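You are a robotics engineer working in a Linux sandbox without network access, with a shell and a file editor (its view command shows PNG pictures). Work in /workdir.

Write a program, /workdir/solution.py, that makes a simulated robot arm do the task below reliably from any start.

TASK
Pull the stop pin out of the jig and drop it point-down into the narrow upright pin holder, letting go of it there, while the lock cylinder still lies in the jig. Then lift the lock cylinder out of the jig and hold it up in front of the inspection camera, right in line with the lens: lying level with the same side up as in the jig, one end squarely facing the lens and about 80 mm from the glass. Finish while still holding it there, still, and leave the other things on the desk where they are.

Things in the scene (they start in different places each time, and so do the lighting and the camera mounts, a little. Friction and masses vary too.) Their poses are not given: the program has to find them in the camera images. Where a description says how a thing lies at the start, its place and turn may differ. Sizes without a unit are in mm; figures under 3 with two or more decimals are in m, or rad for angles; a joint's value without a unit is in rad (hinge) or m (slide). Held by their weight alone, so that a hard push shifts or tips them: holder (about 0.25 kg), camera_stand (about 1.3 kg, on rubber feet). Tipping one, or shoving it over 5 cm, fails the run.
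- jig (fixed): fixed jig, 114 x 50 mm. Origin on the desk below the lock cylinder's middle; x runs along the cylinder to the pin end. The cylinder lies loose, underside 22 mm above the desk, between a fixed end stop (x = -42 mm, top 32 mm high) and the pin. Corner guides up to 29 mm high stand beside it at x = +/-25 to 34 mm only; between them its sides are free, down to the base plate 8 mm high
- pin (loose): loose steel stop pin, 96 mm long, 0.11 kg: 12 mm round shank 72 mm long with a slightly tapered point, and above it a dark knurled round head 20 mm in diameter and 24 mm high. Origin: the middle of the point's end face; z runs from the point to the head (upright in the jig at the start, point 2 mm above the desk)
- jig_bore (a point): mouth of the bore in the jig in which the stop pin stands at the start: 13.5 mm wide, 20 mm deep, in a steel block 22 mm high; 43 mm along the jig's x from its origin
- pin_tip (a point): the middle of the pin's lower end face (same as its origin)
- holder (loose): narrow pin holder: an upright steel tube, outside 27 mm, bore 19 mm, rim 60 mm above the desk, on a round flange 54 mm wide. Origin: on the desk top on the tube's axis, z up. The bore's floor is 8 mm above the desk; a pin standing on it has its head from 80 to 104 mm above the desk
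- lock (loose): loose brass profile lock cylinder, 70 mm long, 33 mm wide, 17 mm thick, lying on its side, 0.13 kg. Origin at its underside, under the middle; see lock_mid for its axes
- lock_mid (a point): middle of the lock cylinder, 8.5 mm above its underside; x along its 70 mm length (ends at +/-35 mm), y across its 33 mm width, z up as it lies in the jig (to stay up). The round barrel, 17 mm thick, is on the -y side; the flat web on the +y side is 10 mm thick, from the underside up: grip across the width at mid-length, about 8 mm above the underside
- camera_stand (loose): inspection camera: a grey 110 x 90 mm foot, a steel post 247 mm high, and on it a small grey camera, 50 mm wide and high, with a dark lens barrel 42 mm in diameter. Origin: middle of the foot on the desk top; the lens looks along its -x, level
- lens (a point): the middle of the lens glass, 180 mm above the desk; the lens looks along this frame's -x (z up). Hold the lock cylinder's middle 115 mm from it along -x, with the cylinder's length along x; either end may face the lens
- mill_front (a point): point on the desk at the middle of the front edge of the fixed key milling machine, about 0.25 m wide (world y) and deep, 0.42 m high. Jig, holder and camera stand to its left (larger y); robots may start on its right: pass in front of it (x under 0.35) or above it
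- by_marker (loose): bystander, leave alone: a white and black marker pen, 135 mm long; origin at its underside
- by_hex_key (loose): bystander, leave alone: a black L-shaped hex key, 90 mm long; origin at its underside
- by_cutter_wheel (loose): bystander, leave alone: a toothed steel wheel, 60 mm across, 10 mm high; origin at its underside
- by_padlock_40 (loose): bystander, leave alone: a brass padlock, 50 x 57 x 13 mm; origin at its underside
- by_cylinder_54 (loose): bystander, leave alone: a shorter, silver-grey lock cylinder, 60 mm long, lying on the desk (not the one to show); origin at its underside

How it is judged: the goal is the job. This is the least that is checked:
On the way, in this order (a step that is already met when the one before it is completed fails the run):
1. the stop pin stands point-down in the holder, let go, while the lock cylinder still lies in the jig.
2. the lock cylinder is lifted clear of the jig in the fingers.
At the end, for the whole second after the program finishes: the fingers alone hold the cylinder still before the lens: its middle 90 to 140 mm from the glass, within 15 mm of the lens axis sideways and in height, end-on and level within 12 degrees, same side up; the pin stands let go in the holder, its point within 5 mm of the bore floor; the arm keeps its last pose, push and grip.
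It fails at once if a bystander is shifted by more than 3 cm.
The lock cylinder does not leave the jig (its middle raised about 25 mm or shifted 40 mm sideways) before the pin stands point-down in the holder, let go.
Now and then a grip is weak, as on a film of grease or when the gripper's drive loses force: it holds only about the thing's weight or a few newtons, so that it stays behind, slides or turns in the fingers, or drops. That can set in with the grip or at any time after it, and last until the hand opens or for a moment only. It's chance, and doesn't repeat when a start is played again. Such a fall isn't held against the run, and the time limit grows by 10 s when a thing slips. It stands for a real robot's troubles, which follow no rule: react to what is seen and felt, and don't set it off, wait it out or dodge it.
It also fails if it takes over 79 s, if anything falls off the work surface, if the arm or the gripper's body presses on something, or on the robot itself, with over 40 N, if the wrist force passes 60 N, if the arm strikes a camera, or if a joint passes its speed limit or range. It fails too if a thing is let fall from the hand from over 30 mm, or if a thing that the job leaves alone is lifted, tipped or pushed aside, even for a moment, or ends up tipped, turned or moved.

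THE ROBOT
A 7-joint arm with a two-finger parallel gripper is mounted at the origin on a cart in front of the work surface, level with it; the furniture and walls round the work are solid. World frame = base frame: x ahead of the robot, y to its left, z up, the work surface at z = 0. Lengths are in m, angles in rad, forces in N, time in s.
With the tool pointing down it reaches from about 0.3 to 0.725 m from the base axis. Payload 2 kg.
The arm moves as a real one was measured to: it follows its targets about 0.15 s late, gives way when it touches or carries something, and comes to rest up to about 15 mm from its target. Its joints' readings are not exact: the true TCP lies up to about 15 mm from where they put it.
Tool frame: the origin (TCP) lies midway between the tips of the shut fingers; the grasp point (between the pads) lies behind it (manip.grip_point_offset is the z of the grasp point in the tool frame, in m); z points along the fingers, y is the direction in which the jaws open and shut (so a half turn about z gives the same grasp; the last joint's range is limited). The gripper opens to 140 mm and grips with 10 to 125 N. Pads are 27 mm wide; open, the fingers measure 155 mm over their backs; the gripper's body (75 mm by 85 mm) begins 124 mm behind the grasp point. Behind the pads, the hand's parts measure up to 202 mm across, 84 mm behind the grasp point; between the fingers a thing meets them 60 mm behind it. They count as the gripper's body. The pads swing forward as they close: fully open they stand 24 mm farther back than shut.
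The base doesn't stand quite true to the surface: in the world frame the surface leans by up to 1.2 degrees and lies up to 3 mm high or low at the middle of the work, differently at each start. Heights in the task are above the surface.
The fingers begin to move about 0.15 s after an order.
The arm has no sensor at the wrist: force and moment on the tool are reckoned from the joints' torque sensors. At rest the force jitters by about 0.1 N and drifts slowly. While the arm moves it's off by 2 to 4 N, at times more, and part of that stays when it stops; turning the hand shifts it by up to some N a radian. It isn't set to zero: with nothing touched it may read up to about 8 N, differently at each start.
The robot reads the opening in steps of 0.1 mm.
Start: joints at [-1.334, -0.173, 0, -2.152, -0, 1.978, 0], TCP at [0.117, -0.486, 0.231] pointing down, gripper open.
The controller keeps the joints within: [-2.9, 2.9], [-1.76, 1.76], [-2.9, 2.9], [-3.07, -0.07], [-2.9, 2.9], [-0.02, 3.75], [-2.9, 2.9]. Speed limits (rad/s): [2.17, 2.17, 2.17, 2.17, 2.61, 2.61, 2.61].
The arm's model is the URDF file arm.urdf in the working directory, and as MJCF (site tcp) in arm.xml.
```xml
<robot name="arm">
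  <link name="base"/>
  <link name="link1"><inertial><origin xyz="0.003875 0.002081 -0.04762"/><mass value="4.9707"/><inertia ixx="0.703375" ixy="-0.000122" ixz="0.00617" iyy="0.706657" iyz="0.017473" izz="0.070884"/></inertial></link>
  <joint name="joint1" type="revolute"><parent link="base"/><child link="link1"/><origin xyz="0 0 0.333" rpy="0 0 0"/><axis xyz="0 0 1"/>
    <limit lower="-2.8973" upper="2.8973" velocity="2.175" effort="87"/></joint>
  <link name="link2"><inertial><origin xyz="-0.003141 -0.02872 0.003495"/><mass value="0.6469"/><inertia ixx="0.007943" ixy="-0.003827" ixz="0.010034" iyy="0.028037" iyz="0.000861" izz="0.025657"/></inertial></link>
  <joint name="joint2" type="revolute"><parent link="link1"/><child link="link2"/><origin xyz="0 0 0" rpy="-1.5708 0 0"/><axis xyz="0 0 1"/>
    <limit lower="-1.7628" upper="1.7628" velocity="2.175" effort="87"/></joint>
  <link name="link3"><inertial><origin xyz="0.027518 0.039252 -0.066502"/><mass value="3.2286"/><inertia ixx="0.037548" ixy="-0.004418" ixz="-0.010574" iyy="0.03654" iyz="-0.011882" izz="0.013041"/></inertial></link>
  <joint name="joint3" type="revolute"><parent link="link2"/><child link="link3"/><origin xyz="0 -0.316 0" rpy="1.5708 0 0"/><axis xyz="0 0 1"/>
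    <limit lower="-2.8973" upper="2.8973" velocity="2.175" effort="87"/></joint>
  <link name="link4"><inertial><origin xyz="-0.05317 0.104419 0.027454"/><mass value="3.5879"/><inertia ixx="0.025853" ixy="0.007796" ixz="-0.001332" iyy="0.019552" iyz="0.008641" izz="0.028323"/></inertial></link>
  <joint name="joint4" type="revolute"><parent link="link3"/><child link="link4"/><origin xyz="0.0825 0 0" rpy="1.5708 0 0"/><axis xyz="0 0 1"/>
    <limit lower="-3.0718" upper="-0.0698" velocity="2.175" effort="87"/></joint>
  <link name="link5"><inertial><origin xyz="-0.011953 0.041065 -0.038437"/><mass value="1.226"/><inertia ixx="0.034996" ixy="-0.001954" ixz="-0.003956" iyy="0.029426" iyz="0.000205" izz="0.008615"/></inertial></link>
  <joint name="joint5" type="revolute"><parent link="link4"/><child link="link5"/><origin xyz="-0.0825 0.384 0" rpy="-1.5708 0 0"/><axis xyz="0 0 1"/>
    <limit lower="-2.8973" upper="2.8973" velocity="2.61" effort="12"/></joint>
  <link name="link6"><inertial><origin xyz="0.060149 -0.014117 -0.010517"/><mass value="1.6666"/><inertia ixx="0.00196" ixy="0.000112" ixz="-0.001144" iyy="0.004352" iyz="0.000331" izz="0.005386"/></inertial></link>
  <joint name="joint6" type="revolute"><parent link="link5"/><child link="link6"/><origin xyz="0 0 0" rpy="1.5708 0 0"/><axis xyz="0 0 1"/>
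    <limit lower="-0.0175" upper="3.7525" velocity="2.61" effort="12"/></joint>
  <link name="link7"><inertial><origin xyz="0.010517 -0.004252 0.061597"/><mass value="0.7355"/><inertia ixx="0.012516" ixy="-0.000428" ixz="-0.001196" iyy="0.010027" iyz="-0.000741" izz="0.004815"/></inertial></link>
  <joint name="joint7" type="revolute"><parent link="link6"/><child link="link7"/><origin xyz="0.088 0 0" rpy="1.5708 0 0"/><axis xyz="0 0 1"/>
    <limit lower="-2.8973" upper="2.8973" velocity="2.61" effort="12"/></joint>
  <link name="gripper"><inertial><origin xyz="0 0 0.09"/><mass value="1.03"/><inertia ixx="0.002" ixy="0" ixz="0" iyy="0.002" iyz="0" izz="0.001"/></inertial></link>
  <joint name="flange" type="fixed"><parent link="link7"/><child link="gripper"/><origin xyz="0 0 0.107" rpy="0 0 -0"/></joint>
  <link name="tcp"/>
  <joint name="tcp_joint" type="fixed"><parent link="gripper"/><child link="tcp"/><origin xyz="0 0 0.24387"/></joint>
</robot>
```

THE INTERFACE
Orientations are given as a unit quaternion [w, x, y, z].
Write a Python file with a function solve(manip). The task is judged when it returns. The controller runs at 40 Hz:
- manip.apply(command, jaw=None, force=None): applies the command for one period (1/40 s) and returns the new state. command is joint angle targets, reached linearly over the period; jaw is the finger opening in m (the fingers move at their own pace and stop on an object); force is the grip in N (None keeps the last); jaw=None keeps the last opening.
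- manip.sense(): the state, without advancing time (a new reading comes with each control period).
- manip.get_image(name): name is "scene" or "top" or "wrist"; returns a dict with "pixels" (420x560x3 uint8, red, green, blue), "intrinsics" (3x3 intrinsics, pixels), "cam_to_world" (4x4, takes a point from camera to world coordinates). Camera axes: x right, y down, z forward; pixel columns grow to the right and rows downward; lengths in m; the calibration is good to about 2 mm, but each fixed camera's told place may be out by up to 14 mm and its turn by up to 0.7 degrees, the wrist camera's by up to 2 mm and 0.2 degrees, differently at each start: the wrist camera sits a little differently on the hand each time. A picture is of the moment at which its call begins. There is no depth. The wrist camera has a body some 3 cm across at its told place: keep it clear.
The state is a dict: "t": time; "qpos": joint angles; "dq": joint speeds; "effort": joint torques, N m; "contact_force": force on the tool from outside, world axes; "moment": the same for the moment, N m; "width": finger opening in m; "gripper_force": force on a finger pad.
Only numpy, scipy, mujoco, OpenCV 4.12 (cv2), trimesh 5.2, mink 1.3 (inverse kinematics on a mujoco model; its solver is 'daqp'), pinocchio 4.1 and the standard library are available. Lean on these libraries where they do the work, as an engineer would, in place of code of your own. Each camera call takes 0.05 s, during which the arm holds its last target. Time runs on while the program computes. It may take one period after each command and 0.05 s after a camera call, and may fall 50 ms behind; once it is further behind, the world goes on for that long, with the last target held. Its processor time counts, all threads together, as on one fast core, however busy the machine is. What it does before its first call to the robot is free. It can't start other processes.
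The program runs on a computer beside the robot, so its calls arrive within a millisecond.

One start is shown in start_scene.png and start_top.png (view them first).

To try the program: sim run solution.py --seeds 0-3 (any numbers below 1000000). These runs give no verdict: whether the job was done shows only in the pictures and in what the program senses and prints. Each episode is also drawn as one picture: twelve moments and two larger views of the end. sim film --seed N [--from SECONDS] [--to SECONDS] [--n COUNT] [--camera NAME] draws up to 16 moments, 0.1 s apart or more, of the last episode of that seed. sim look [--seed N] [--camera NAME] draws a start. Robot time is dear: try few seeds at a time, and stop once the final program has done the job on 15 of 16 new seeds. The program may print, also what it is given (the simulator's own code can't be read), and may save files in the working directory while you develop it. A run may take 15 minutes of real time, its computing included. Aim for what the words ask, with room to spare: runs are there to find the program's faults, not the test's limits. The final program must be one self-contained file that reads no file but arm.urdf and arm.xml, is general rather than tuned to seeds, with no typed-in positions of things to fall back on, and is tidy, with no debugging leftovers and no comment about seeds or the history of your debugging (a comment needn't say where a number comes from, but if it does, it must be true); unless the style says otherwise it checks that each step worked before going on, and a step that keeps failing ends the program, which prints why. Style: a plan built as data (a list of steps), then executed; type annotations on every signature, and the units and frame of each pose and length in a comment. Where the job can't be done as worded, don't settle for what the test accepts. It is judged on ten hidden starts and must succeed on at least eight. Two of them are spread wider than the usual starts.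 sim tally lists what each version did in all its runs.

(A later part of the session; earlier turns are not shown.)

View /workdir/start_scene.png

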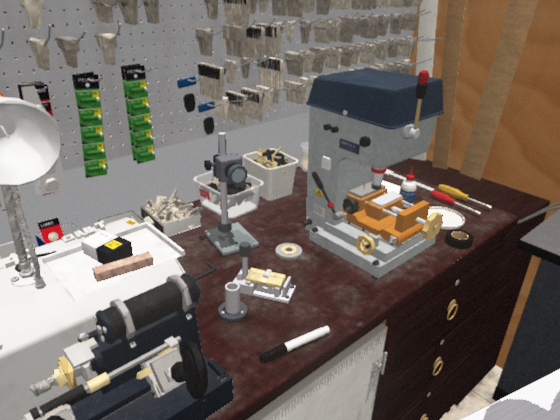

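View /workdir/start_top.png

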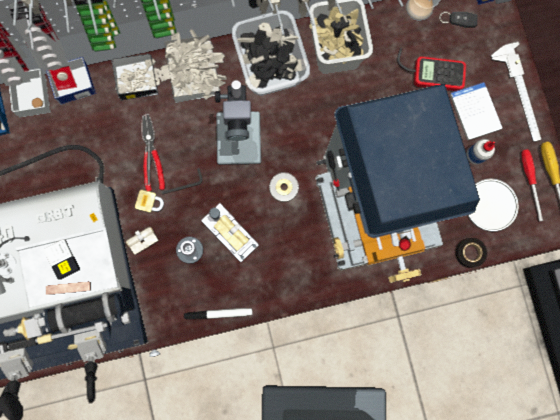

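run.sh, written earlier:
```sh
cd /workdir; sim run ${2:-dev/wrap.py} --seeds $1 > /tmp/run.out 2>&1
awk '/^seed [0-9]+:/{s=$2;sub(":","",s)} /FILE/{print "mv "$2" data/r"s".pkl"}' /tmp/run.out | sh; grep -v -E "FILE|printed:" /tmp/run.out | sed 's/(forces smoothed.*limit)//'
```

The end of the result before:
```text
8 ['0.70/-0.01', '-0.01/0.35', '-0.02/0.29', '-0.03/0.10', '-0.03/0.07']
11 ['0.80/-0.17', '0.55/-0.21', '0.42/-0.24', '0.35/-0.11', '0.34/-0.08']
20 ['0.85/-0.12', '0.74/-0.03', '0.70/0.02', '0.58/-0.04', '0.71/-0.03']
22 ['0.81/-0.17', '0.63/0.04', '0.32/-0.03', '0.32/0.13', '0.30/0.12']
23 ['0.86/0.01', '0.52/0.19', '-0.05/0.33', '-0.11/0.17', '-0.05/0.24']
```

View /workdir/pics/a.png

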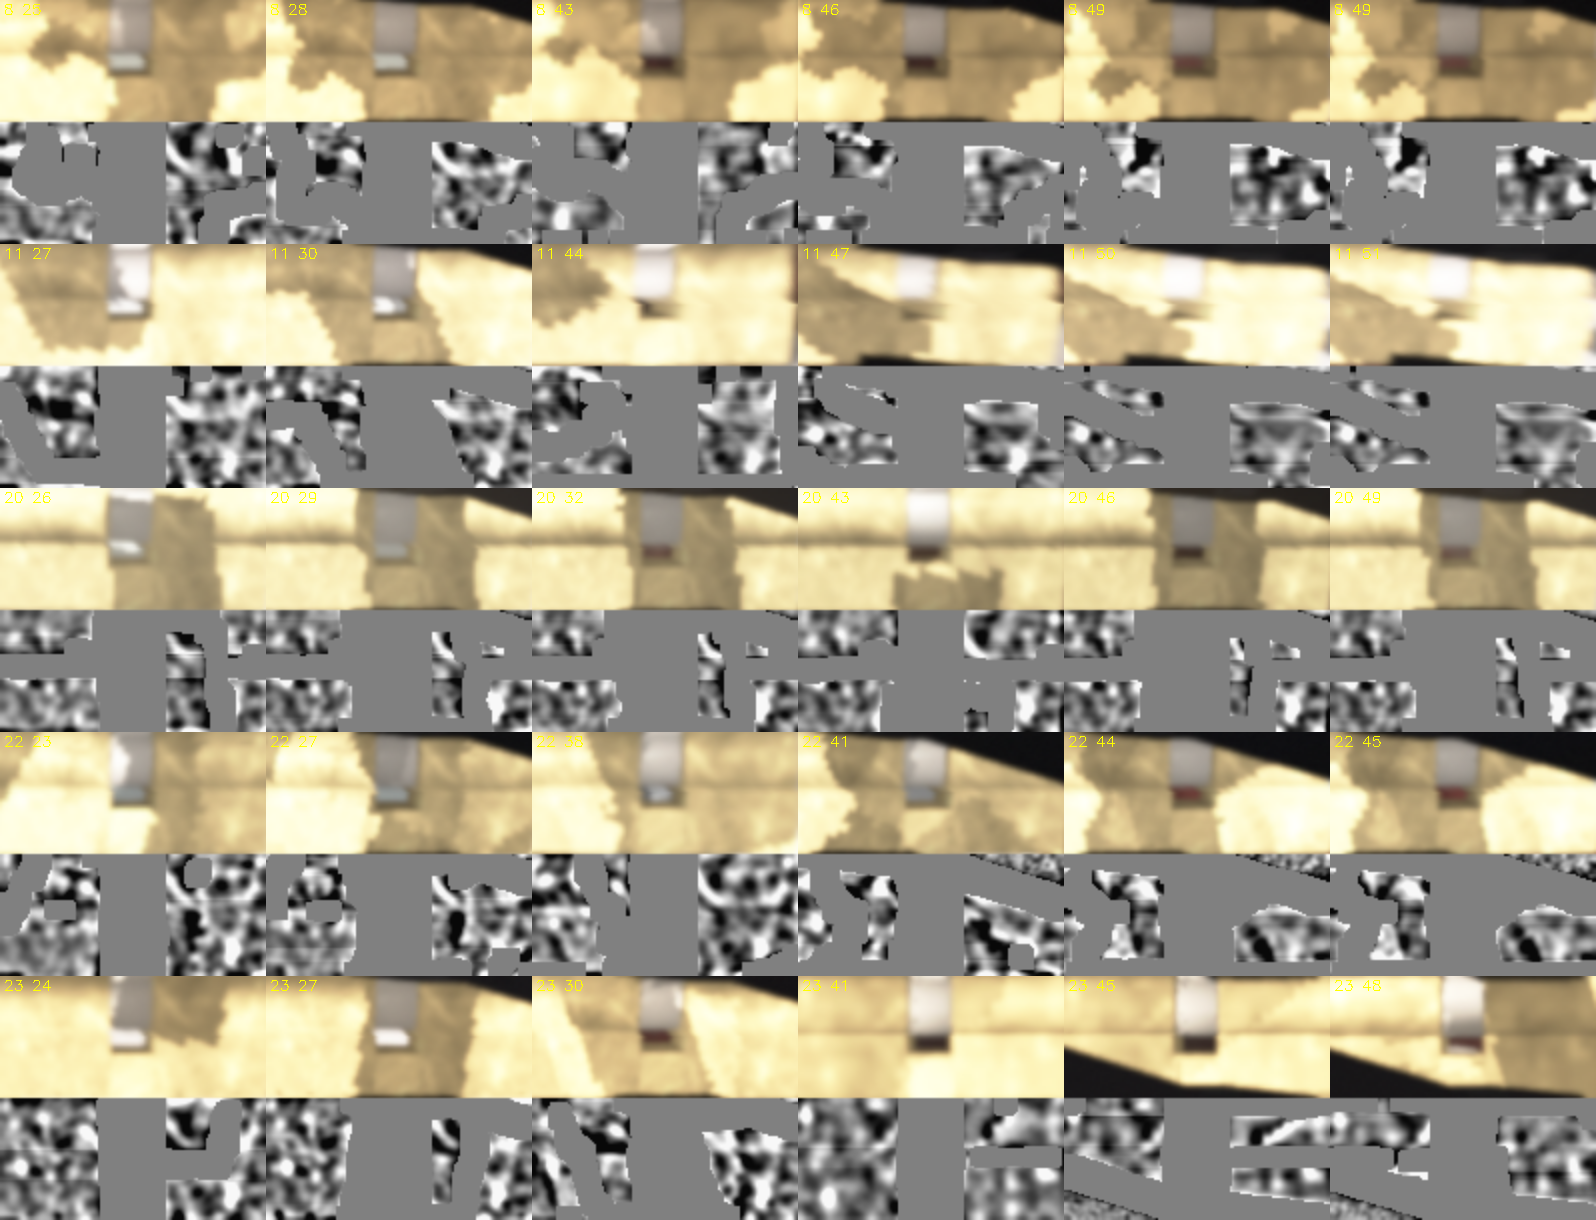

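```bash
cd /workdir; python - <<'E'
import sys;sys.path.insert(0,'dev');from ed import *
e=Ed()
e.rep("def over_jig(",'''def lock_grain(view: View, at: Pose) -> Array:
    """The brass's mottling on the upper face of the lock cylinder at a world pose; 0 near shadow edges and the cam."""
    x, y = np.meshgrid(np.linspace(-0.033, 0.033, 133), np.linspace(-0.015, 0.015, 61))  # m, its own frame
    z = np.sqrt(np.maximum(0.003 ** 2, 0.0085 ** 2 - (y + 0.008) ** 2))
    shade = np.log(view.sample(view.colours, view.project(carry(at, np.dstack([x, y, z]))))[..., 0] + 5)
    even = (cv2.morphologyEx(shade, cv2.MORPH_GRADIENT, np.ones((5, 5))) < 0.17) & (np.abs(x) > 0.006)
    even = cv2.erode(np.uint8(even), np.ones((9, 9)))
    grain = (cv2.GaussianBlur(shade, (0, 0), 0.7) - cv2.GaussianBlur(shade, (0, 0), 3.5)) * even
    profile = grain.sum(axis=1, keepdims=True) / (even.sum(axis=1, keepdims=True) + 1)
    return np.clip(grain - profile, -0.015, 0.015) * even


def over_jig(''')
e.between("    def find_lock","    def turn_lock_over",'''    def find_lock(self) -> None:
        self.back_off(CYLINDER)
        self.locate(CYLINDER, self.lock_in_jig)

    def check_lock_face(self, view: View, at: Pose) -> None:
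        """The two faces are alike in shape, so the grain must tell which is up (`at`: world frame)."""
        grain = lock_grain(view, at)
        if self.grain_in_jig is None:
            self.grain_in_jig = grain
        self.lock_upside_down = bool(np.sum(self.grain_in_jig * grain[:, ::-1]) > np.sum(self.grain_in_jig * grain))
        if self.lock_upside_down:
            raise StepFailed("the lock cylinder lies upside down")

''')
e.between('''        self.lock_axis = self.rest_pose()[:3, 0]
        self.find_lock()''',"\n    def on_show",'''        on_edge = self.resting  # jig frame
        toppled = pose((0, 0.016, 0), np.pi) @ CYLINDER.lying  # in the frame on the desk under it
        self.resting = pose((*on_edge[:2, 3], 0), heading(on_edge[:3, 0])) @ toppled
        self.lock_upside_down = False
''')
e.rep("        self.lock_axis = np.zeros(3)  # world frame: the lock cylinder's x when last known\n","        self.grain_in_jig: Array | None = None  # of the lock cylinder's upper face\n")
e.rep("        self.lock_axis = unit(self.rest_pose()[:3, 0] + wanted[:3, 0])\n","")
e.between("            guess = wrist.view.slide(item.shape, expected, 12)","            self.set_rest_pose",'''            guesses = [moved(expected, (0, 0, 0), yaw * UP) for yaw in np.arange(-0.3, 0.31, 0.075)]
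            match = wrist.view.find(item.shape, guesses, 30, loose(0.005, 0.0002, 0.005, 0.05))
''')
e.s=e.s.replace("            self.set_rest_pose(match.pose)\n","")
e.rep('''        was, now = (''','''        if not (in_jig and item is STOP_PIN):  # there the bore, not the leaning head, is the place to grip
            self.set_rest_pose(match.pose)
        if item.shape is LOCK and item is not LOCK_BY_ENDS:
            self.check_lock_face(wrist.view, match.pose)
        was, now = (''')
e.rep('Job.grip_lock, "find lock"','Job.grip_lock, "turn lock over"')
e.save()
s=open('dev/t12.py').read().replace("F.append(feat(p))","g=lock_grain(V,f[3]);F.append((g,g!=0))").replace("(8,11,20,22,23)","(8,11,20,21,22,23,1,2,3,13,14,19)");open('dev/t12.py','w').write(s)
E
python dev/t12.py;  echo "[('show lock',1.5)]" > dev/cases; rmdir data/lk*;  sh dev/run.sh 23 dev/drop.py; python dev/summ.py 23; sim film --seed 23 --from 43 --to 62 --n 16
```

```text
8 ['0.71/0.12', '-0.10/0.46', '0.00/0.21', '0.07/0.18', '0.01/0.15']
11 ['0.73/0.03', '0.64/-0.05', '0.42/-0.15', '0.31/-0.04', '0.31/-0.04']
20 ['0.87/-0.16', '0.70/0.04', '0.65/0.02', '0.55/0.01', '0.71/-0.07']
21 ['0.81/-0.11', '0.54/-0.04']
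22 ['0.79/-0.08', '0.60/-0.02', '0.31/-0.08', '0.25/0.07', '0.26/0.05']
23 ['0.78/-0.01', '0.59/0.09', '-0.05/0.25', '-0.11/0.13', '-0.17/0.16']
1 ['0.53/-0.16', '0.46/-0.13', '0.58/-0.00', '0.58/-0.00']
2 ['0.69/-0.04', '0.69/-0.04', '0.70/-0.06', '0.70/-0.07']
3 ['0.51/-0.03', '0.54/-0.08', '0.49/-0.09', '0.51/-0.09']
13 ['0.92/0.07', '0.91/0.09', '0.91/0.09']
14 ['0.72/-0.01', '0.62/0.00', '0.62/0.00']
19 ['0.94/-0.05', '0.82/-0.02', '0.82/-0.02']
seed 23: stopped at 79.00 s: out of time (79.0 s, 5.78 s of it while the program computed)
  peaks : {'wrist_N': 5.93, 'joint_speed': 0.58}
    CASE ('show lock', 1.5)
    0.1 s  survey | 1.5 s  pass mill | 5.0 s  look over desk | 6.9 s  look at stand | 8.7 s  find pin | 8.7 s  grip pin | 13.4 s  lift pin | 15.6 s  carry pin | 17.4 s  insert pin | 20.0 s  release pin | 22.0 s  find lock | 22.0 s  grip lock | 26.7 s  lift lock | 29.0 s  show lock | 'show lock' failed: the lock cylinder slipped out of the fingers. | 31.6 s  find lock | 38.8 s  grip lock | 'grip lock' failed: the lock cylinder lies upside down. | 41.8 s  turn lock over | 'turn lock over' failed: the fingers closed to 0 mm, so they missed the lock cylinder. | 48.5 s  find lock | 59.7 s  turn lock over | 'turn lock over' failed: the fingers closed to 0 mm, so they missed the lock cylinder. | 68.2 s  find lock | 78.9 s  turn lock over
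seed 23 drawn, picture: /workdir/pics/film_69_23.png
1 run
picture: /workdir/pics/part_2_23.png
Traceback (most recent call last):
  File "/workdir/dev/summ.py", line 12, in <module>
    sc,top,wr=L['ims'][-3:];V=View(sc,E.camera('scene',sc['cam_to_world'],0),hand_blockers(L['tool'],.033));Wv=View(wr,E.camera('wrist',wr['cam_to_world'],wr['s']['qpos']),hand_blockers(L['tool'],.033))
                                                                                           ~^^^^^^^^
KeyError: 'tool'
```

```bash
cd /workdir; python dev/show.py 23 40 50 | head -n -1; python dev/trk.py 23 41 60;  sim film --seed 23 --from 45.8 --to 48.4 --n 6 --camera wrist
```

View /workdir/pics/part_3_23.png

View /workdir/pics/b.png

```text
best 41.8 wrist LOCK 0.77 [582.7 160.6  12.5] [-1.1  0.7] tool [ 6.9 -1.3 35.7] [-11.4   0. ] w46.0
best 45.2 wrist LOCK 0.78 [567.8 162.4  12.5] [-1.2  0.7] tool [41.5  2.5 16. ] [-46.5  -0.2] w84.0
picture: /workdir/pics/part_3_23.png
```

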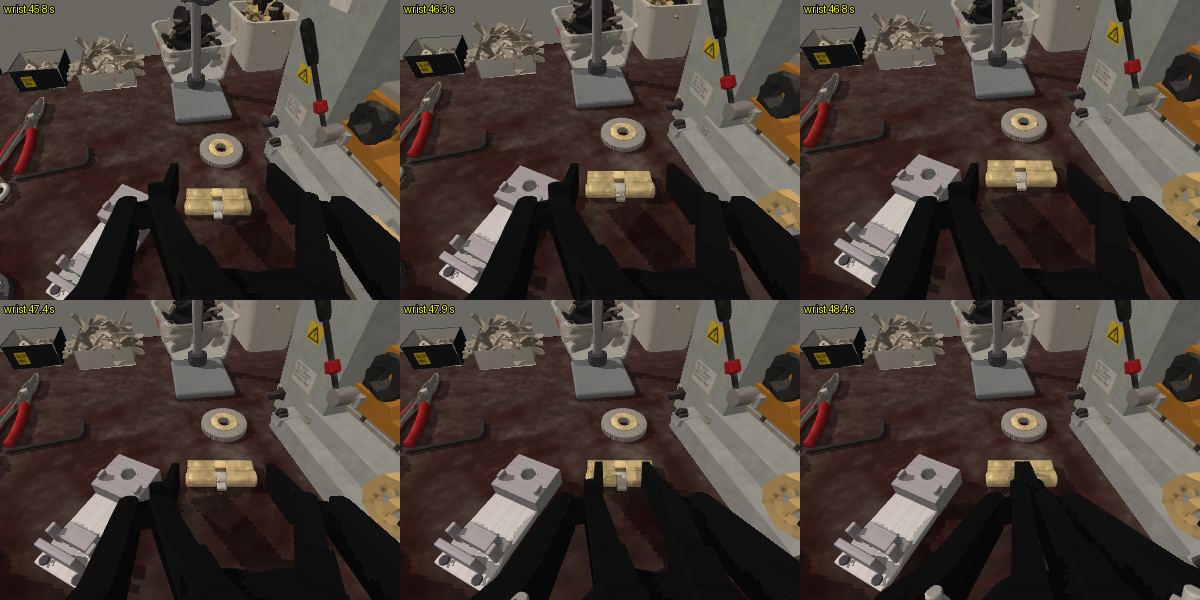

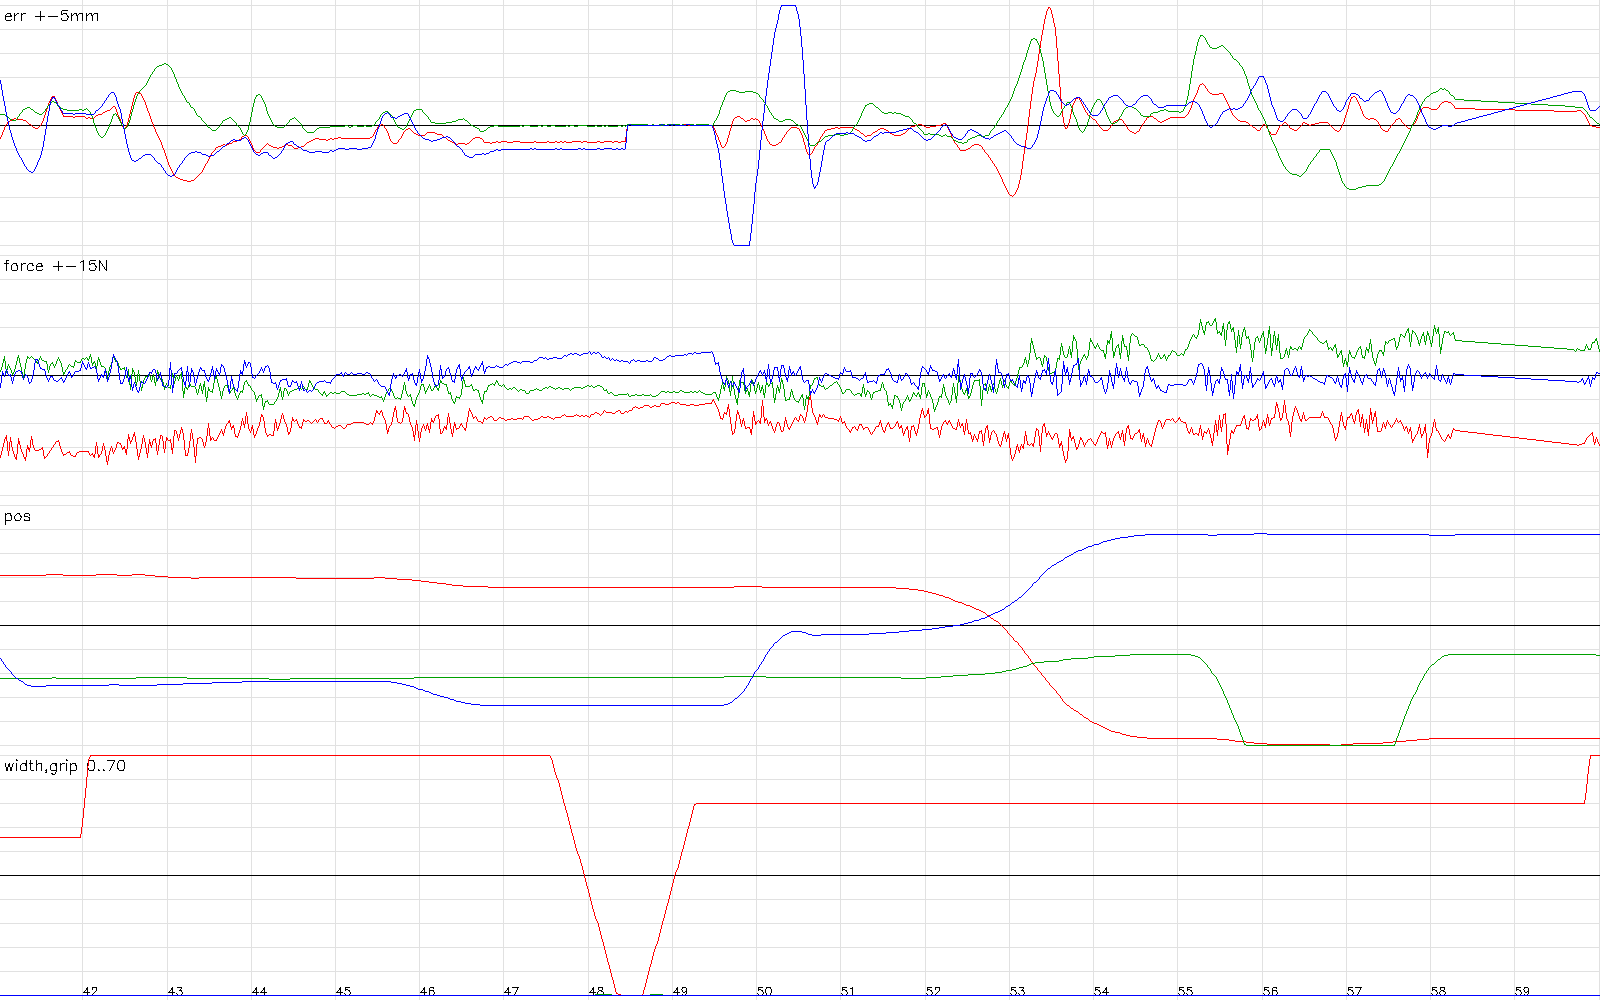

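```bash
cd /workdir; python - <<'E'
import sys;sys.path.insert(0,'dev');from ed import *
e=Ed()
e.rep('''            match = wrist.view.find(item.shape, guesses, 30, loose(0.005, 0.0002, 0.005, 0.05))
''','''            seen = wrist.view.find(item.shape, guesses, 30, loose(0.005, 0.002, 0.005, 0.05)).pose
            ray = unit((seen - wrist.view.camera)[:3, 3])  # one picture says little about the distance along it
            seen = moved(seen, ray * (ray @ (carry(expected, item.handle) - carry(seen, item.handle))))
            match = fit([wrist.view], item.shape, seen, loose(0.0005, 0.0005, 0.005, 0.02))
''')
e.rep("-0.008, item.depth)\n","-0.008, item.depth)\n        depth += 0.024 * (item.width / 0.14) ** 2.5  # m that the pads stand back at that opening\n")
e.rep("        if np.linalg.norm(self.arm.tool[:2, 3] - grasp[:2, 3]) > 0.02:","        tool = self.arm.tool\n        if np.linalg.norm((tool - grasp)[:2, 3]) > 0.02 or np.linalg.norm(turn_between(tool, grasp)) > 0.2:")
e.rep("        web = self.resting[:3, 1]  # jig frame\n","        self.back_off(CYLINDER)\n        web = self.resting[:3, 1]  # jig frame\n")
e.rep("depth=0.015","depth=0.0145")
e.rep('''            self._tick(self.wanted[-1], creep=False, jaw=jaw, force=GRIP)
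        self.stand_still(0.25)''','''            if opening < start and self.squeeze > GRIP / 2:
                break
            self.preset_jaws(jaw)
        self.preset_jaws(opening)
        self.stand_still(0.25)''')
e.rep("Start the empty fingers","Start the fingers")
e.save()
E
rmdir data/lk*;  sh dev/run.sh 23 dev/drop.py; echo "[('show lock',1.4)]" > dev/cases; rmdir data/lk*;  sh dev/run.sh 8 dev/drop.py; python dev/summ.py 23 8; sim film --seed 23 --from 47 --to 62 --n 16
```

View /workdir/pics/part_4_23.png

```text
seed 23: ran (49.54 s, 3.24 s of it while the program computed)
  peaks : {'wrist_N': 7.55, 'joint_speed': 0.58}
    CASE ('show lock', 1.5)
    0.1 s  survey | 1.1 s  pass mill | 4.6 s  look over desk | 6.5 s  look at stand | 8.3 s  find pin | 8.3 s  grip pin | 13.0 s  lift pin | 15.2 s  carry pin | 17.0 s  insert pin | 19.6 s  release pin | 21.7 s  find lock | 21.7 s  grip lock | 26.3 s  lift lock | 28.5 s  show lock | 'show lock' failed: the lock cylinder slipped out of the fingers. | 31.0 s  find lock | 37.9 s  grip lock | 43.5 s  lift lock | 45.8 s  show lock | Done: the pin is in its holder and the lock cylinder is before the lens.
seed 23 drawn, picture: /workdir/pics/film_70_23.png
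1 run
seed 8: ran (56.43 s, 3.98 s of it while the program computed)
  peaks : {'wrist_N': 6.17, 'joint_speed': 0.54}
    CASE ('show lock', 1.4)
    0.1 s  survey | 1.3 s  pass mill | 4.9 s  look over desk | 6.8 s  look at stand | 8.6 s  find pin | 8.6 s  grip pin | 'grip pin' failed: the fingers press the pin with only 7 N. | 13.3 s  find pin | 15.3 s  grip pin | 18.6 s  lift pin | 20.8 s  carry pin | 22.6 s  insert pin | 25.2 s  release pin | 27.2 s  find lock | 27.2 s  grip lock | 31.9 s  lift lock | 34.2 s  show lock | 'show lock' failed: the lock cylinder slipped out of the fingers. | 36.6 s  find lock | 43.5 s  grip lock | 49.4 s  lift lock | 51.8 s  show lock | Done: the pin is in its holder and the lock cylinder is before the lens.
seed 8 drawn, picture: /workdir/pics/film_71_8.png
1 run
23 lock in lens [-116.2    5.7    1.1] [-0.1  0.5 -1.3] s0.43 clear 23@8 end 29 weak [13.4, 30.1] 
     t:JIG_W 0.67 t:HOLDE 0.86 t:STAND 0.76 t:HOOD 0.68 w:JIG_W 0.62 w:HOLDE 0.80 w:STAND 0.15 w:PIN_H 0.71 w:PIN 0.47 w:JIG 0.70 w:LOCK 0.04 t:LOCK 0.01
8 lock in lens [-118.2    1.5    0.2] [0.6 2.4 1.4] s0.71 clear 26@26 end 71 weak [13.2, 13.4] 
     t:JIG_W 0.70 t:HOLDE 0.85 t:STAND 0.73 t:HOOD 0.77 w:JIG_W 0.65 w:HOLDE 0.05 w:STAND 0.18 w:PIN_H 0.61 w:PIN 0.49 w:JIG 0.70 w:LOCK 0.04 t:LOCK 0.01
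picture: /workdir/pics/part_4_23.png
```

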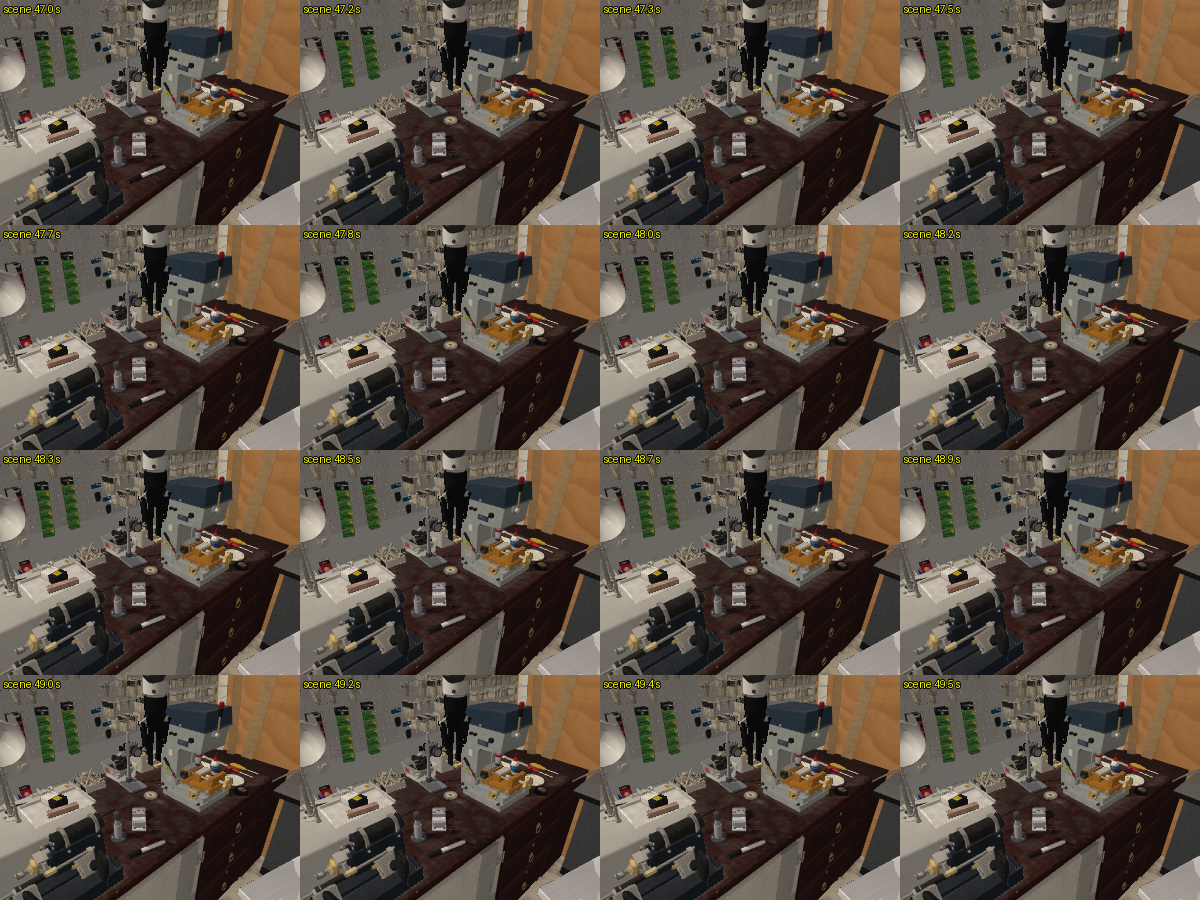

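```bash
cd /workdir; sed -i 's/(8,11,20,21,22,23,1,2,3,13,14,19)/map(int,sys.argv[1:])/' dev/t12.py; python dev/t12.py 8 23; python - <<'E'
s=open('dev/drop.py').read()
s=s.replace("            if st['n']<=14","            if st['n']==1 and 'mirror' in c: job.grain_in_jig=job.grain_in_jig[:,::-1]\n            if st['n']<=14");open('dev/drop.py','w').write(s)
E
echo "[('show lock',1.5,'mirror')]*2" > dev/cases; rmdir data/lk*;  sh dev/run.sh 24-25 dev/drop.py; python dev/t12.py 24 25; sim film --seed 25 --from 45 --to 62 --n 16 --camera wrist
```

View /workdir/pics/part_5_25.png

```text
8 ['0.70/-0.01', '0.83/0.18', '0.80/-0.02', '0.66/-0.10', '0.79/0.28']
23 ['0.82/-0.03', '0.57/0.08', '0.74/0.10', '0.82/0.04', '0.57/0.11']
seed 24: stopped at 51.95 s: the arm or the gripper's body pressed on something with over 40 N (gripper body/arm wrist3 on key_mill_c35) (51.95 s, 4.05 s of it while the program computed)
  peaks : {'wrist_N': 56.15, 'joint_speed': 0.66}
    CASE ('show lock', 1.5, 'mirror')
    0.1 s  survey | 1.5 s  pass mill | 5.0 s  look over desk | 6.9 s  look at stand | 9.5 s  find pin | 9.5 s  grip pin | 14.4 s  lift pin | 16.6 s  carry pin | 18.5 s  insert pin | 21.4 s  release pin | 23.4 s  find lock | 23.4 s  grip lock | 28.2 s  lift lock | 30.5 s  show lock | 'show lock' failed: the lock cylinder slipped out of the fingers. | 33.1 s  find lock | 39.8 s  grip lock | 'grip lock' failed: the lock cylinder lies upside down. | 42.8 s  turn lock over | 'turn lock over' failed: the arm has no clear way to get there. | 44.2 s  find lock | 50.0 s  turn lock over
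seed 25: ran (60.27 s, 5.99 s of it while the program computed)
  peaks : {'wrist_N': 6.37, 'joint_speed': 0.55}
    CASE ('show lock', 1.5, 'mirror')
    0.1 s  survey | 1.2 s  pass mill | 4.7 s  look over desk | 6.5 s  look at stand | 8.7 s  find pin | 8.7 s  grip pin | 13.3 s  lift pin | 15.5 s  carry pin | 17.4 s  insert pin | 20.2 s  release pin | 22.3 s  find lock | 22.3 s  grip lock | 27.0 s  lift lock | 29.3 s  show lock | 'show lock' failed: the lock cylinder slipped out of the fingers. | 31.8 s  find lock | 38.8 s  grip lock | 'grip lock' failed: the lock cylinder lies upside down. | 42.0 s  turn lock over | 'turn lock over' failed: the arm has no clear way to get there. | 43.4 s  find lock | 49.6 s  turn lock over | 'turn lock over' failed: the arm has no clear way to get there. | 49.6 s  find lock | 54.2 s  turn lock over | 'turn lock over' failed: the arm has no clear way to get there. | 54.2 s  find lock | 58.8 s  turn lock over | Giving up: 'turn lock over' failed 4 times; the arm has no clear way to get there.
seed 24 drawn, picture: /workdir/pics/film_73_24.png
seed 25 drawn, picture: /workdir/pics/film_73_25.png
2 run
24 ['0.87/-0.21', '0.71/-0.16', '0.60/-0.10']
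25 ['0.83/-0.07', '0.78/0.04', '0.63/0.10']
picture: /workdir/pics/part_5_25.png
```

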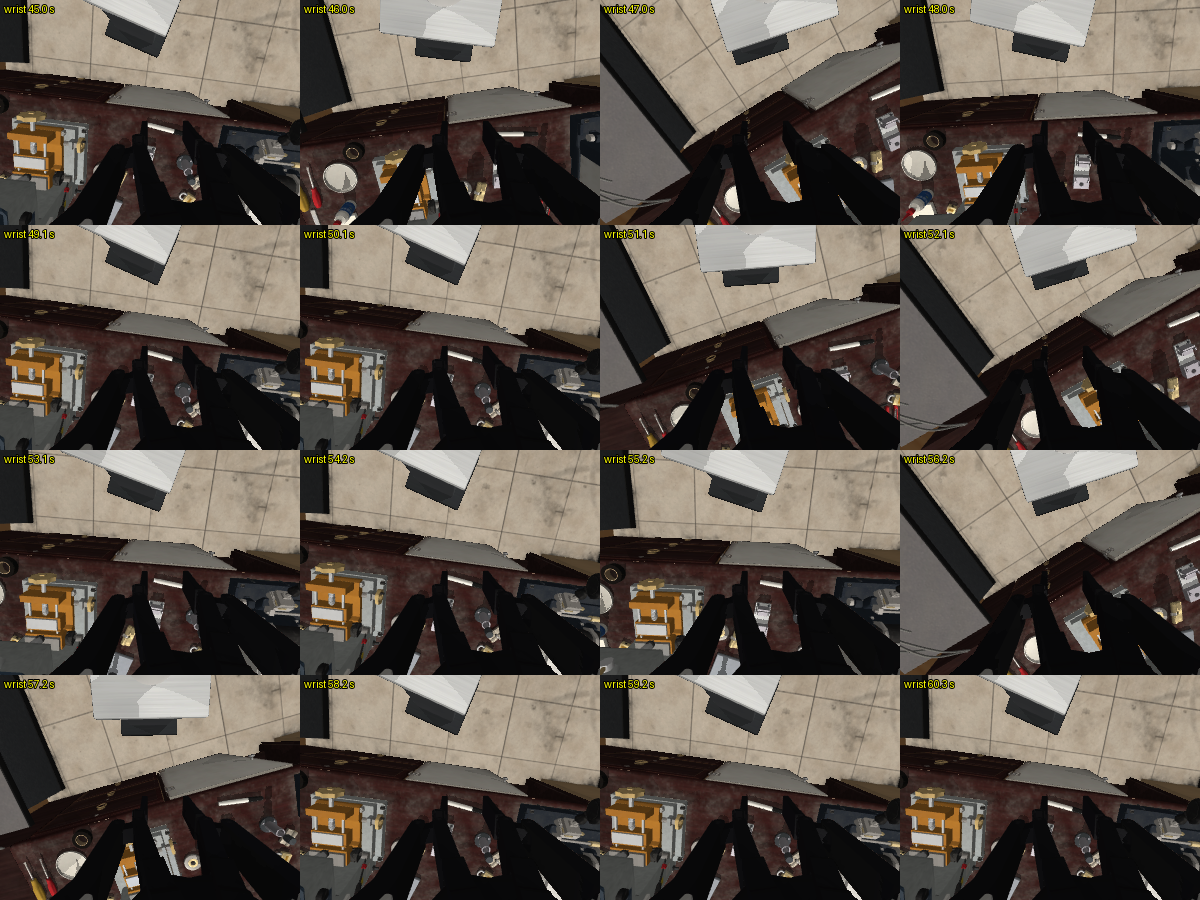

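```bash
cd /workdir; python - <<'E'
import sys,pickle;sys.path[:0]=['.','dev']
from solution import *
L=pickle.load(open('data/r24.pkl','rb'));K=Kinematics();E=Estimate(K);E.state=L['state'];J=Job.__new__(Job);J.kinematics=K
fr={n:np.linalg.inv(L['mill'] if n=='mill' else E.thing(n)) for n in KEEP_OUT}
for l in L['log'][-14:]:
    q=l[1]['qpos']+E.joint_errors;print(round(l[1]['t'],2),round(J.clearance(q,l[1]['width'],fr)*1000),l[1]['contact_force'].round())
m,r=K.spheres(q,l[1]['width']);print(np.c_[carry(fr['mill'],m),r].round(3)[8:])
E
```

```text
51.6 70 [-1.  1.  1.]
51.62 60 [0. 3. 2.]
51.65 51 [1. 1. 3.]
51.67 41 [1. 3. 5.]
51.7 31 [1. 1. 2.]
51.73 21 [2. 1. 3.]
51.75 12 [ 4. -1.  3.]
51.77 5 [ 3. -3.  2.]
51.8 4 [ 9. 10. 10.]
51.83 5 [4. 3. 7.]
51.85 6 [3. 2. 2.]
51.88 6 [2. 2. 3.]
51.9 8 [3. 7. 6.]
51.92 9 [1. 3. 1.]
[[-0.557  0.187  0.667  0.07 ]
 [-0.439  0.165  0.678  0.06 ]
 [-0.379  0.154  0.636  0.06 ]
 [-0.255  0.185  0.608  0.045]
 [-0.168  0.168  0.542  0.06 ]
 [-0.205  0.121  0.506  0.056]
 [-0.136  0.06   0.516  0.052]
 [-0.131  0.088  0.474  0.052]
 [-0.122  0.123  0.42   0.048]
 [-0.189  0.106  0.396  0.02 ]
 [-0.172  0.084  0.383  0.02 ]
 [-0.116  0.152  0.378  0.04 ]
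 [-0.112  0.175  0.345  0.043]
 [-0.124  0.213  0.427  0.02 ]]
```

```bash
cd /workdir; python - <<'E'
import sys;sys.path.insert(0,'dev');from ed import *
e=Ed()
e.rep("Box((-150, 0, 290), (-110, 60, 420))","Box((-162, 25, 290), (-95, 76, 428))")
e.between("                joints, gap = path[-1], min(room","            if cost < least",'''                joints, gaps = path[-1], [self.clearance(q, opening, frames) for q in path]
                # The keep-out boxes are generous, so a short move may graze them; a wide sweep may not.
                sweep = np.abs(path[-1] - path[0]).max() > 1.0
                limit = max(-0.012, min(0.012, gaps[0] - 0.005, gaps[-1] - 0.005)) if sweep else -0.012  # m
                gap = min(room, *gaps[1:])
                cost += (room - gap) ** 2 / room if gap > limit else np.inf
''')
e.between("    def turn_lock_over","    def on_show",'''    def turn_lock_over(self) -> None:
        """Take it by its ends, roll it until it is past upright, and let it settle on its other face."""
        self.back_off(CYLINDER)
        web, options = self.resting[:3, 1], []  # web: direction in the jig frame
        for way, side in itertools.product((1, -1), repeat=2):  # fingers towards web or barrel; camera over or under
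            grasp = self.grasp(LOCK_BY_ENDS, heading(-side * way * web), side * TURN_OVER_LEAN)
            options.append(Option([(moved(grasp, rise * UP), LOCK_BY_ENDS.opening) for rise in (0.13, 0)], 0.02 * (side < 0)))
        self.take(LOCK_BY_ENDS, *self.choose(options), 0.04)
        way = np.sign(self.held[2, 1])
        self.lay_clear(LOCK_BY_ENDS, [pose((0, 0, 0.019), body - way * np.pi / 2, 0, -2 * way * TURN_OVER_LEAN)
                                      for body in (2.6, 3.2, 3.8)])  # world heading from the fingers to the hand's body
        toppled = pose((0, way * 0.014, 0), np.pi) @ CYLINDER.lying  # in the frame on the desk under it
        self.resting = pose((*self.resting[:2, 3], 0), heading(self.resting[:3, 0])) @ toppled
        self.lock_upside_down = False

''')
e.rep("handle=(0, 0.002, 0)","handle=(0, 0, 0)")
e.save()
E
rmdir data/lk*;  sh dev/run.sh 24-25 dev/drop.py; python dev/t12.py 24 25; sim film --seed 25 --from 45 --to 66 --n 16
```

View /workdir/pics/part_6_25.png

```text
seed 24: ran (60.74 s, 5.77 s of it while the program computed)
  peaks : {'wrist_N': 5.18, 'joint_speed': 0.55}
    CASE ('show lock', 1.5, 'mirror')
    0.1 s  survey | 1.3 s  pass mill | 4.8 s  look over desk | 6.7 s  look at stand | 9.3 s  find pin | 9.3 s  grip pin | 14.2 s  lift pin | 16.4 s  carry pin | 18.2 s  insert pin | 21.0 s  release pin | 23.1 s  find lock | 23.1 s  grip lock | 27.9 s  lift lock | 30.3 s  show lock | 'show lock' failed: the lock cylinder slipped out of the fingers. | 32.9 s  find lock | 39.7 s  grip lock | 'grip lock' failed: the lock cylinder lies upside down. | 42.7 s  turn lock over | 'turn lock over' failed: the arm has no clear way to get there. | 44.1 s  find lock | 50.0 s  turn lock over | 'turn lock over' failed: the arm has no clear way to get there. | 50.0 s  find lock | 54.8 s  turn lock over | 'turn lock over' failed: the arm has no clear way to get there. | 54.8 s  find lock | 59.3 s  turn lock over | Giving up: 'turn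 lock over' failed 4 times; the arm has no clear way to get there.
seed 25: ran (87.33 s, 6.91 s of it while the program computed)
  peaks : {'wrist_N': 6.5, 'joint_speed': 0.69}
    CASE ('show lock', 1.5, 'mirror')
    0.1 s  survey | 1.1 s  pass mill | 4.7 s  look over desk | 6.5 s  look at stand | 8.6 s  find pin | 8.6 s  grip pin | 13.2 s  lift pin | 15.3 s  carry pin | 17.1 s  insert pin | 19.6 s  release pin | 21.7 s  find lock | 21.7 s  grip lock | 26.3 s  lift lock | 28.6 s  show lock | 'show lock' failed: the lock cylinder slipped out of the fingers. | 31.1 s  find lock | 38.3 s  grip lock | 'grip lock' failed: the lock cylinder lies upside down. | 41.4 s  turn lock over | 'turn lock over' failed: the arm has no clear way to get there. | 50.9 s  find lock | 57.8 s  turn lock over | 'turn lock over' failed: the wrist camera does not show the lock cylinder. | 61.5 s  find lock | 69.6 s  turn lock over | 'turn lock over' failed: the wrist camera does not show the lock cylinder. | 73.5 s  find lock | 81.8 s  turn lock over | Giving up: 'turn lock over' failed 4 times; the wrist camera does not show the lock cylinder.
seed 24 drawn, picture: /workdir/pics/film_75_24.png
seed 25 drawn, picture: /workdir/pics/film_75_25.png
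2 run
24 ['0.89/-0.20', '0.77/-0.20', '0.59/-0.12']
25 ['0.56/-0.04', '0.74/0.01', '0.67/-0.07', '0.52/0.06', '0.50/-0.06']
picture: /workdir/pics/part_6_25.png
```

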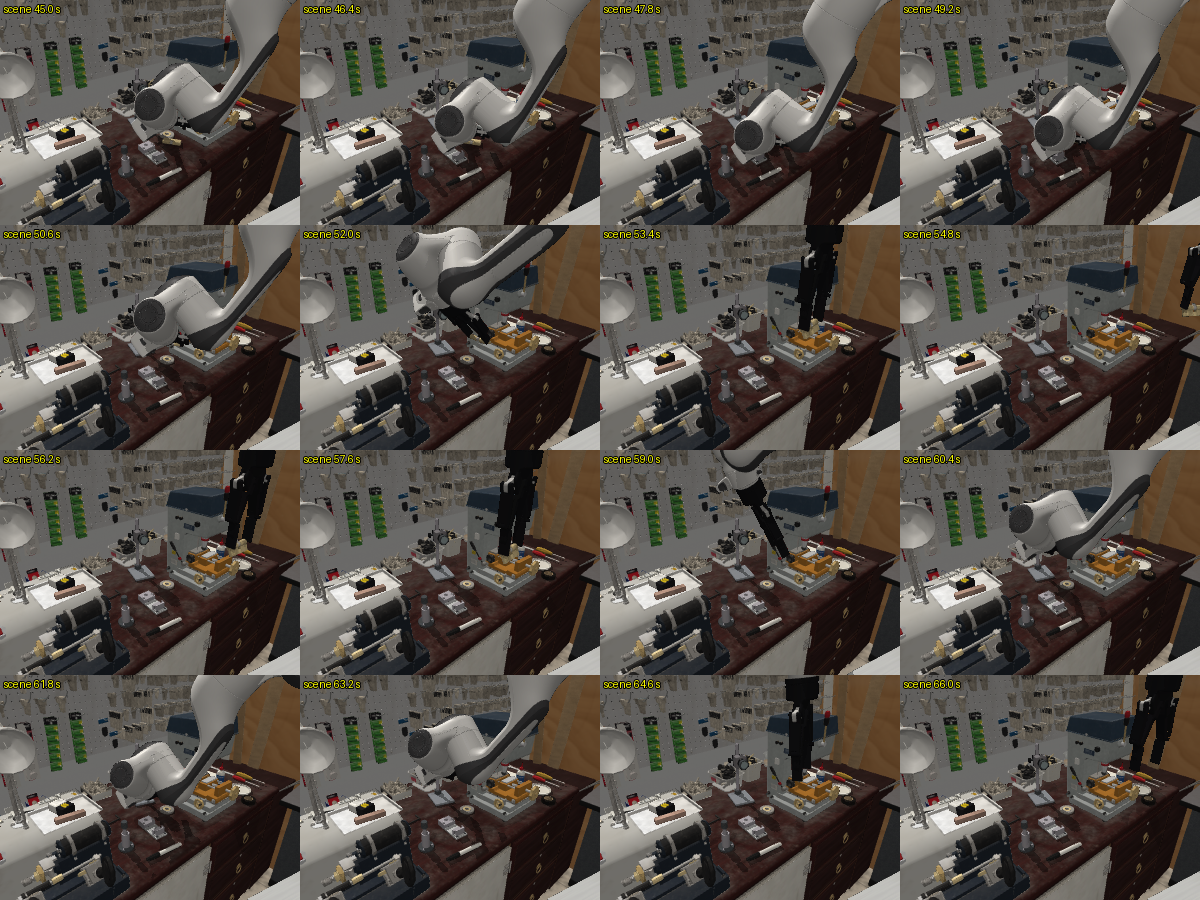

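```bash
cd /workdir; python - <<'E'
import sys;sys.path.insert(0,'dev');from ed import *
e=Ed()
e.rep('''        if self.arm.opening < item.width + 0.003:
            self.arm.set_jaws(item.opening)''','''        if self.arm.squeeze > 1.0 or self.arm.opening < item.width + 0.003:
            self.arm.set_jaws(max(item.opening, self.arm.opening + 0.016))''')
e.save()
E
cat > dev/t13.py <<'E'
import sys,pickle,time;sys.path[:0]=['.','dev']
import solution as S;from solution import *
from multiprocessing import Pool
def mk(sd):
    L=pickle.load(open('data/r%s.pkl'%sd,'rb'));K=Kinematics();E=Estimate(K);E.state=L['state'];J=Job.__new__(Job);J.kinematics=K;J.estimate=E;J.mill=L['mill'];J.blocked=set();J.pin_placed=False
    im=L['ims'][0];J.first_top=Shot('top',im,0,View(im,E.camera('top',im['cam_to_world'],0)))
    class A:
        planned=K.solve(LEFT_OF_MILL,np.array([.5,-.5,0,-2.3,0,1.8,0]));opening=.05;squeeze=0;T=0
        tool=property(lambda s:K.tool(s.planned))
        def move(s,t,*a,**k): p=K.line(s.planned,t);s.planned=p[-1];s.T+=1.875*abs(np.diff(p,axis=0)).max(1).sum()/1.4
    J.arm=A();J.stage='take'
    def take(item,above,grasp,so): J.arm.move(above);J.arm.move(grasp);J.held=np.linalg.inv(grasp)@J.rest_pose();J.stage='place'
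    def put(item): t=J.rest_pose()@np.linalg.inv(J.held);J.arm.move(moved(t,.11*UP));J.arm.move(t);J.stage='after'
    J.take=take;J.put_down=put;J.lift=lambda i,h:J.arm.move(moved(J.arm.tool,h*UP));J.carry_to=lambda i,t,*a,**k:J.arm.move(t)
    return J
def go(a):
    sd,yaw=a;J=mk(sd);J.set_rest_pose(J.estimate.thing('stand')@pose((-.17,0,0),yaw)@CYLINDER.lying);J.arm.move(hand_down((*J.rest_pose()[:2,3],.135),0,-.1));t=time.process_time();J.arm.T=0
    try: J.turn_lock_over();J.grip_lock();return 'ok %4.1f+%3.1f'%(J.arm.T,time.process_time()-t)
    except StepFailed: return '%-11s'%J.stage
if __name__=='__main__':
  P=Pool(4)
  for sd in(1,2,3,8,9,10,13,15,17,22,23,24,25): print(sd,P.map(go,[(sd,y) for y in(-.6,0,.6,1.6,2.5,3.14,3.7,4.7)]))
E
OMP_NUM_THREADS=1 python dev/t13.py
```

```text
multiprocessing.pool.RemoteTraceback: 
"""
Traceback (most recent call last):
  File "/workdir/dev/t13.py", line 18, in go
    try: J.turn_lock_over();J.grip_lock();return 'ok %4.1f+%3.1f'%(J.arm.T,time.process_time()-t)
         ~~~~~~~~~~~~~~~~^^
  File "/workdir/solution.py", line 1229, in turn_lock_over
    self.lay_clear(LOCK_BY_ENDS, [pose((0, 0, 0.019), body - way * np.pi / 2, 0, -2 * way * TURN_OVER_LEAN)
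    ~~~~~~~~~~~~~~^^^^^^^^^^^^^^^^^^^^^^^^^^^^^^^^^^^^^^^^^^^^^^^^^^^^^^^^^^^^^^^^^^^^^^^^^^^^^^^^^^^^^^^^^
  File "/workdir/solution.py", line 1095, in lay_clear
    self.back_off(item)
    ~~~~~~~~~~~~~^^^^^^
  File "/workdir/solution.py", line 1100, in back_off
    self.arm.set_jaws(max(item.opening, self.arm.opening + 0.016))
    ^^^^^^^^^^^^^^^^^
AttributeError: 'A' object has no attribute 'set_jaws'
"""

The above exception was the direct cause of the following exception:

Traceback (most recent call last):
  File "/workdir/dev/t13.py", line 22, in <module>
    for sd in(1,2,3,8,9,10,13,15,17,22,23,24,25): print(sd,P.map(go,[(sd,y) for y in(-.6,0,.6,1.6,2.5,3.14,3.7,4.7)]))
                                                           ~~~~~^^^^^^^^^^^^^^^^^^^^^^^^^^^^^^^^^^^^^^^^^^^^^^^^^^^^^
AttributeError: 'A' object has no attribute 'set_jaws'
```

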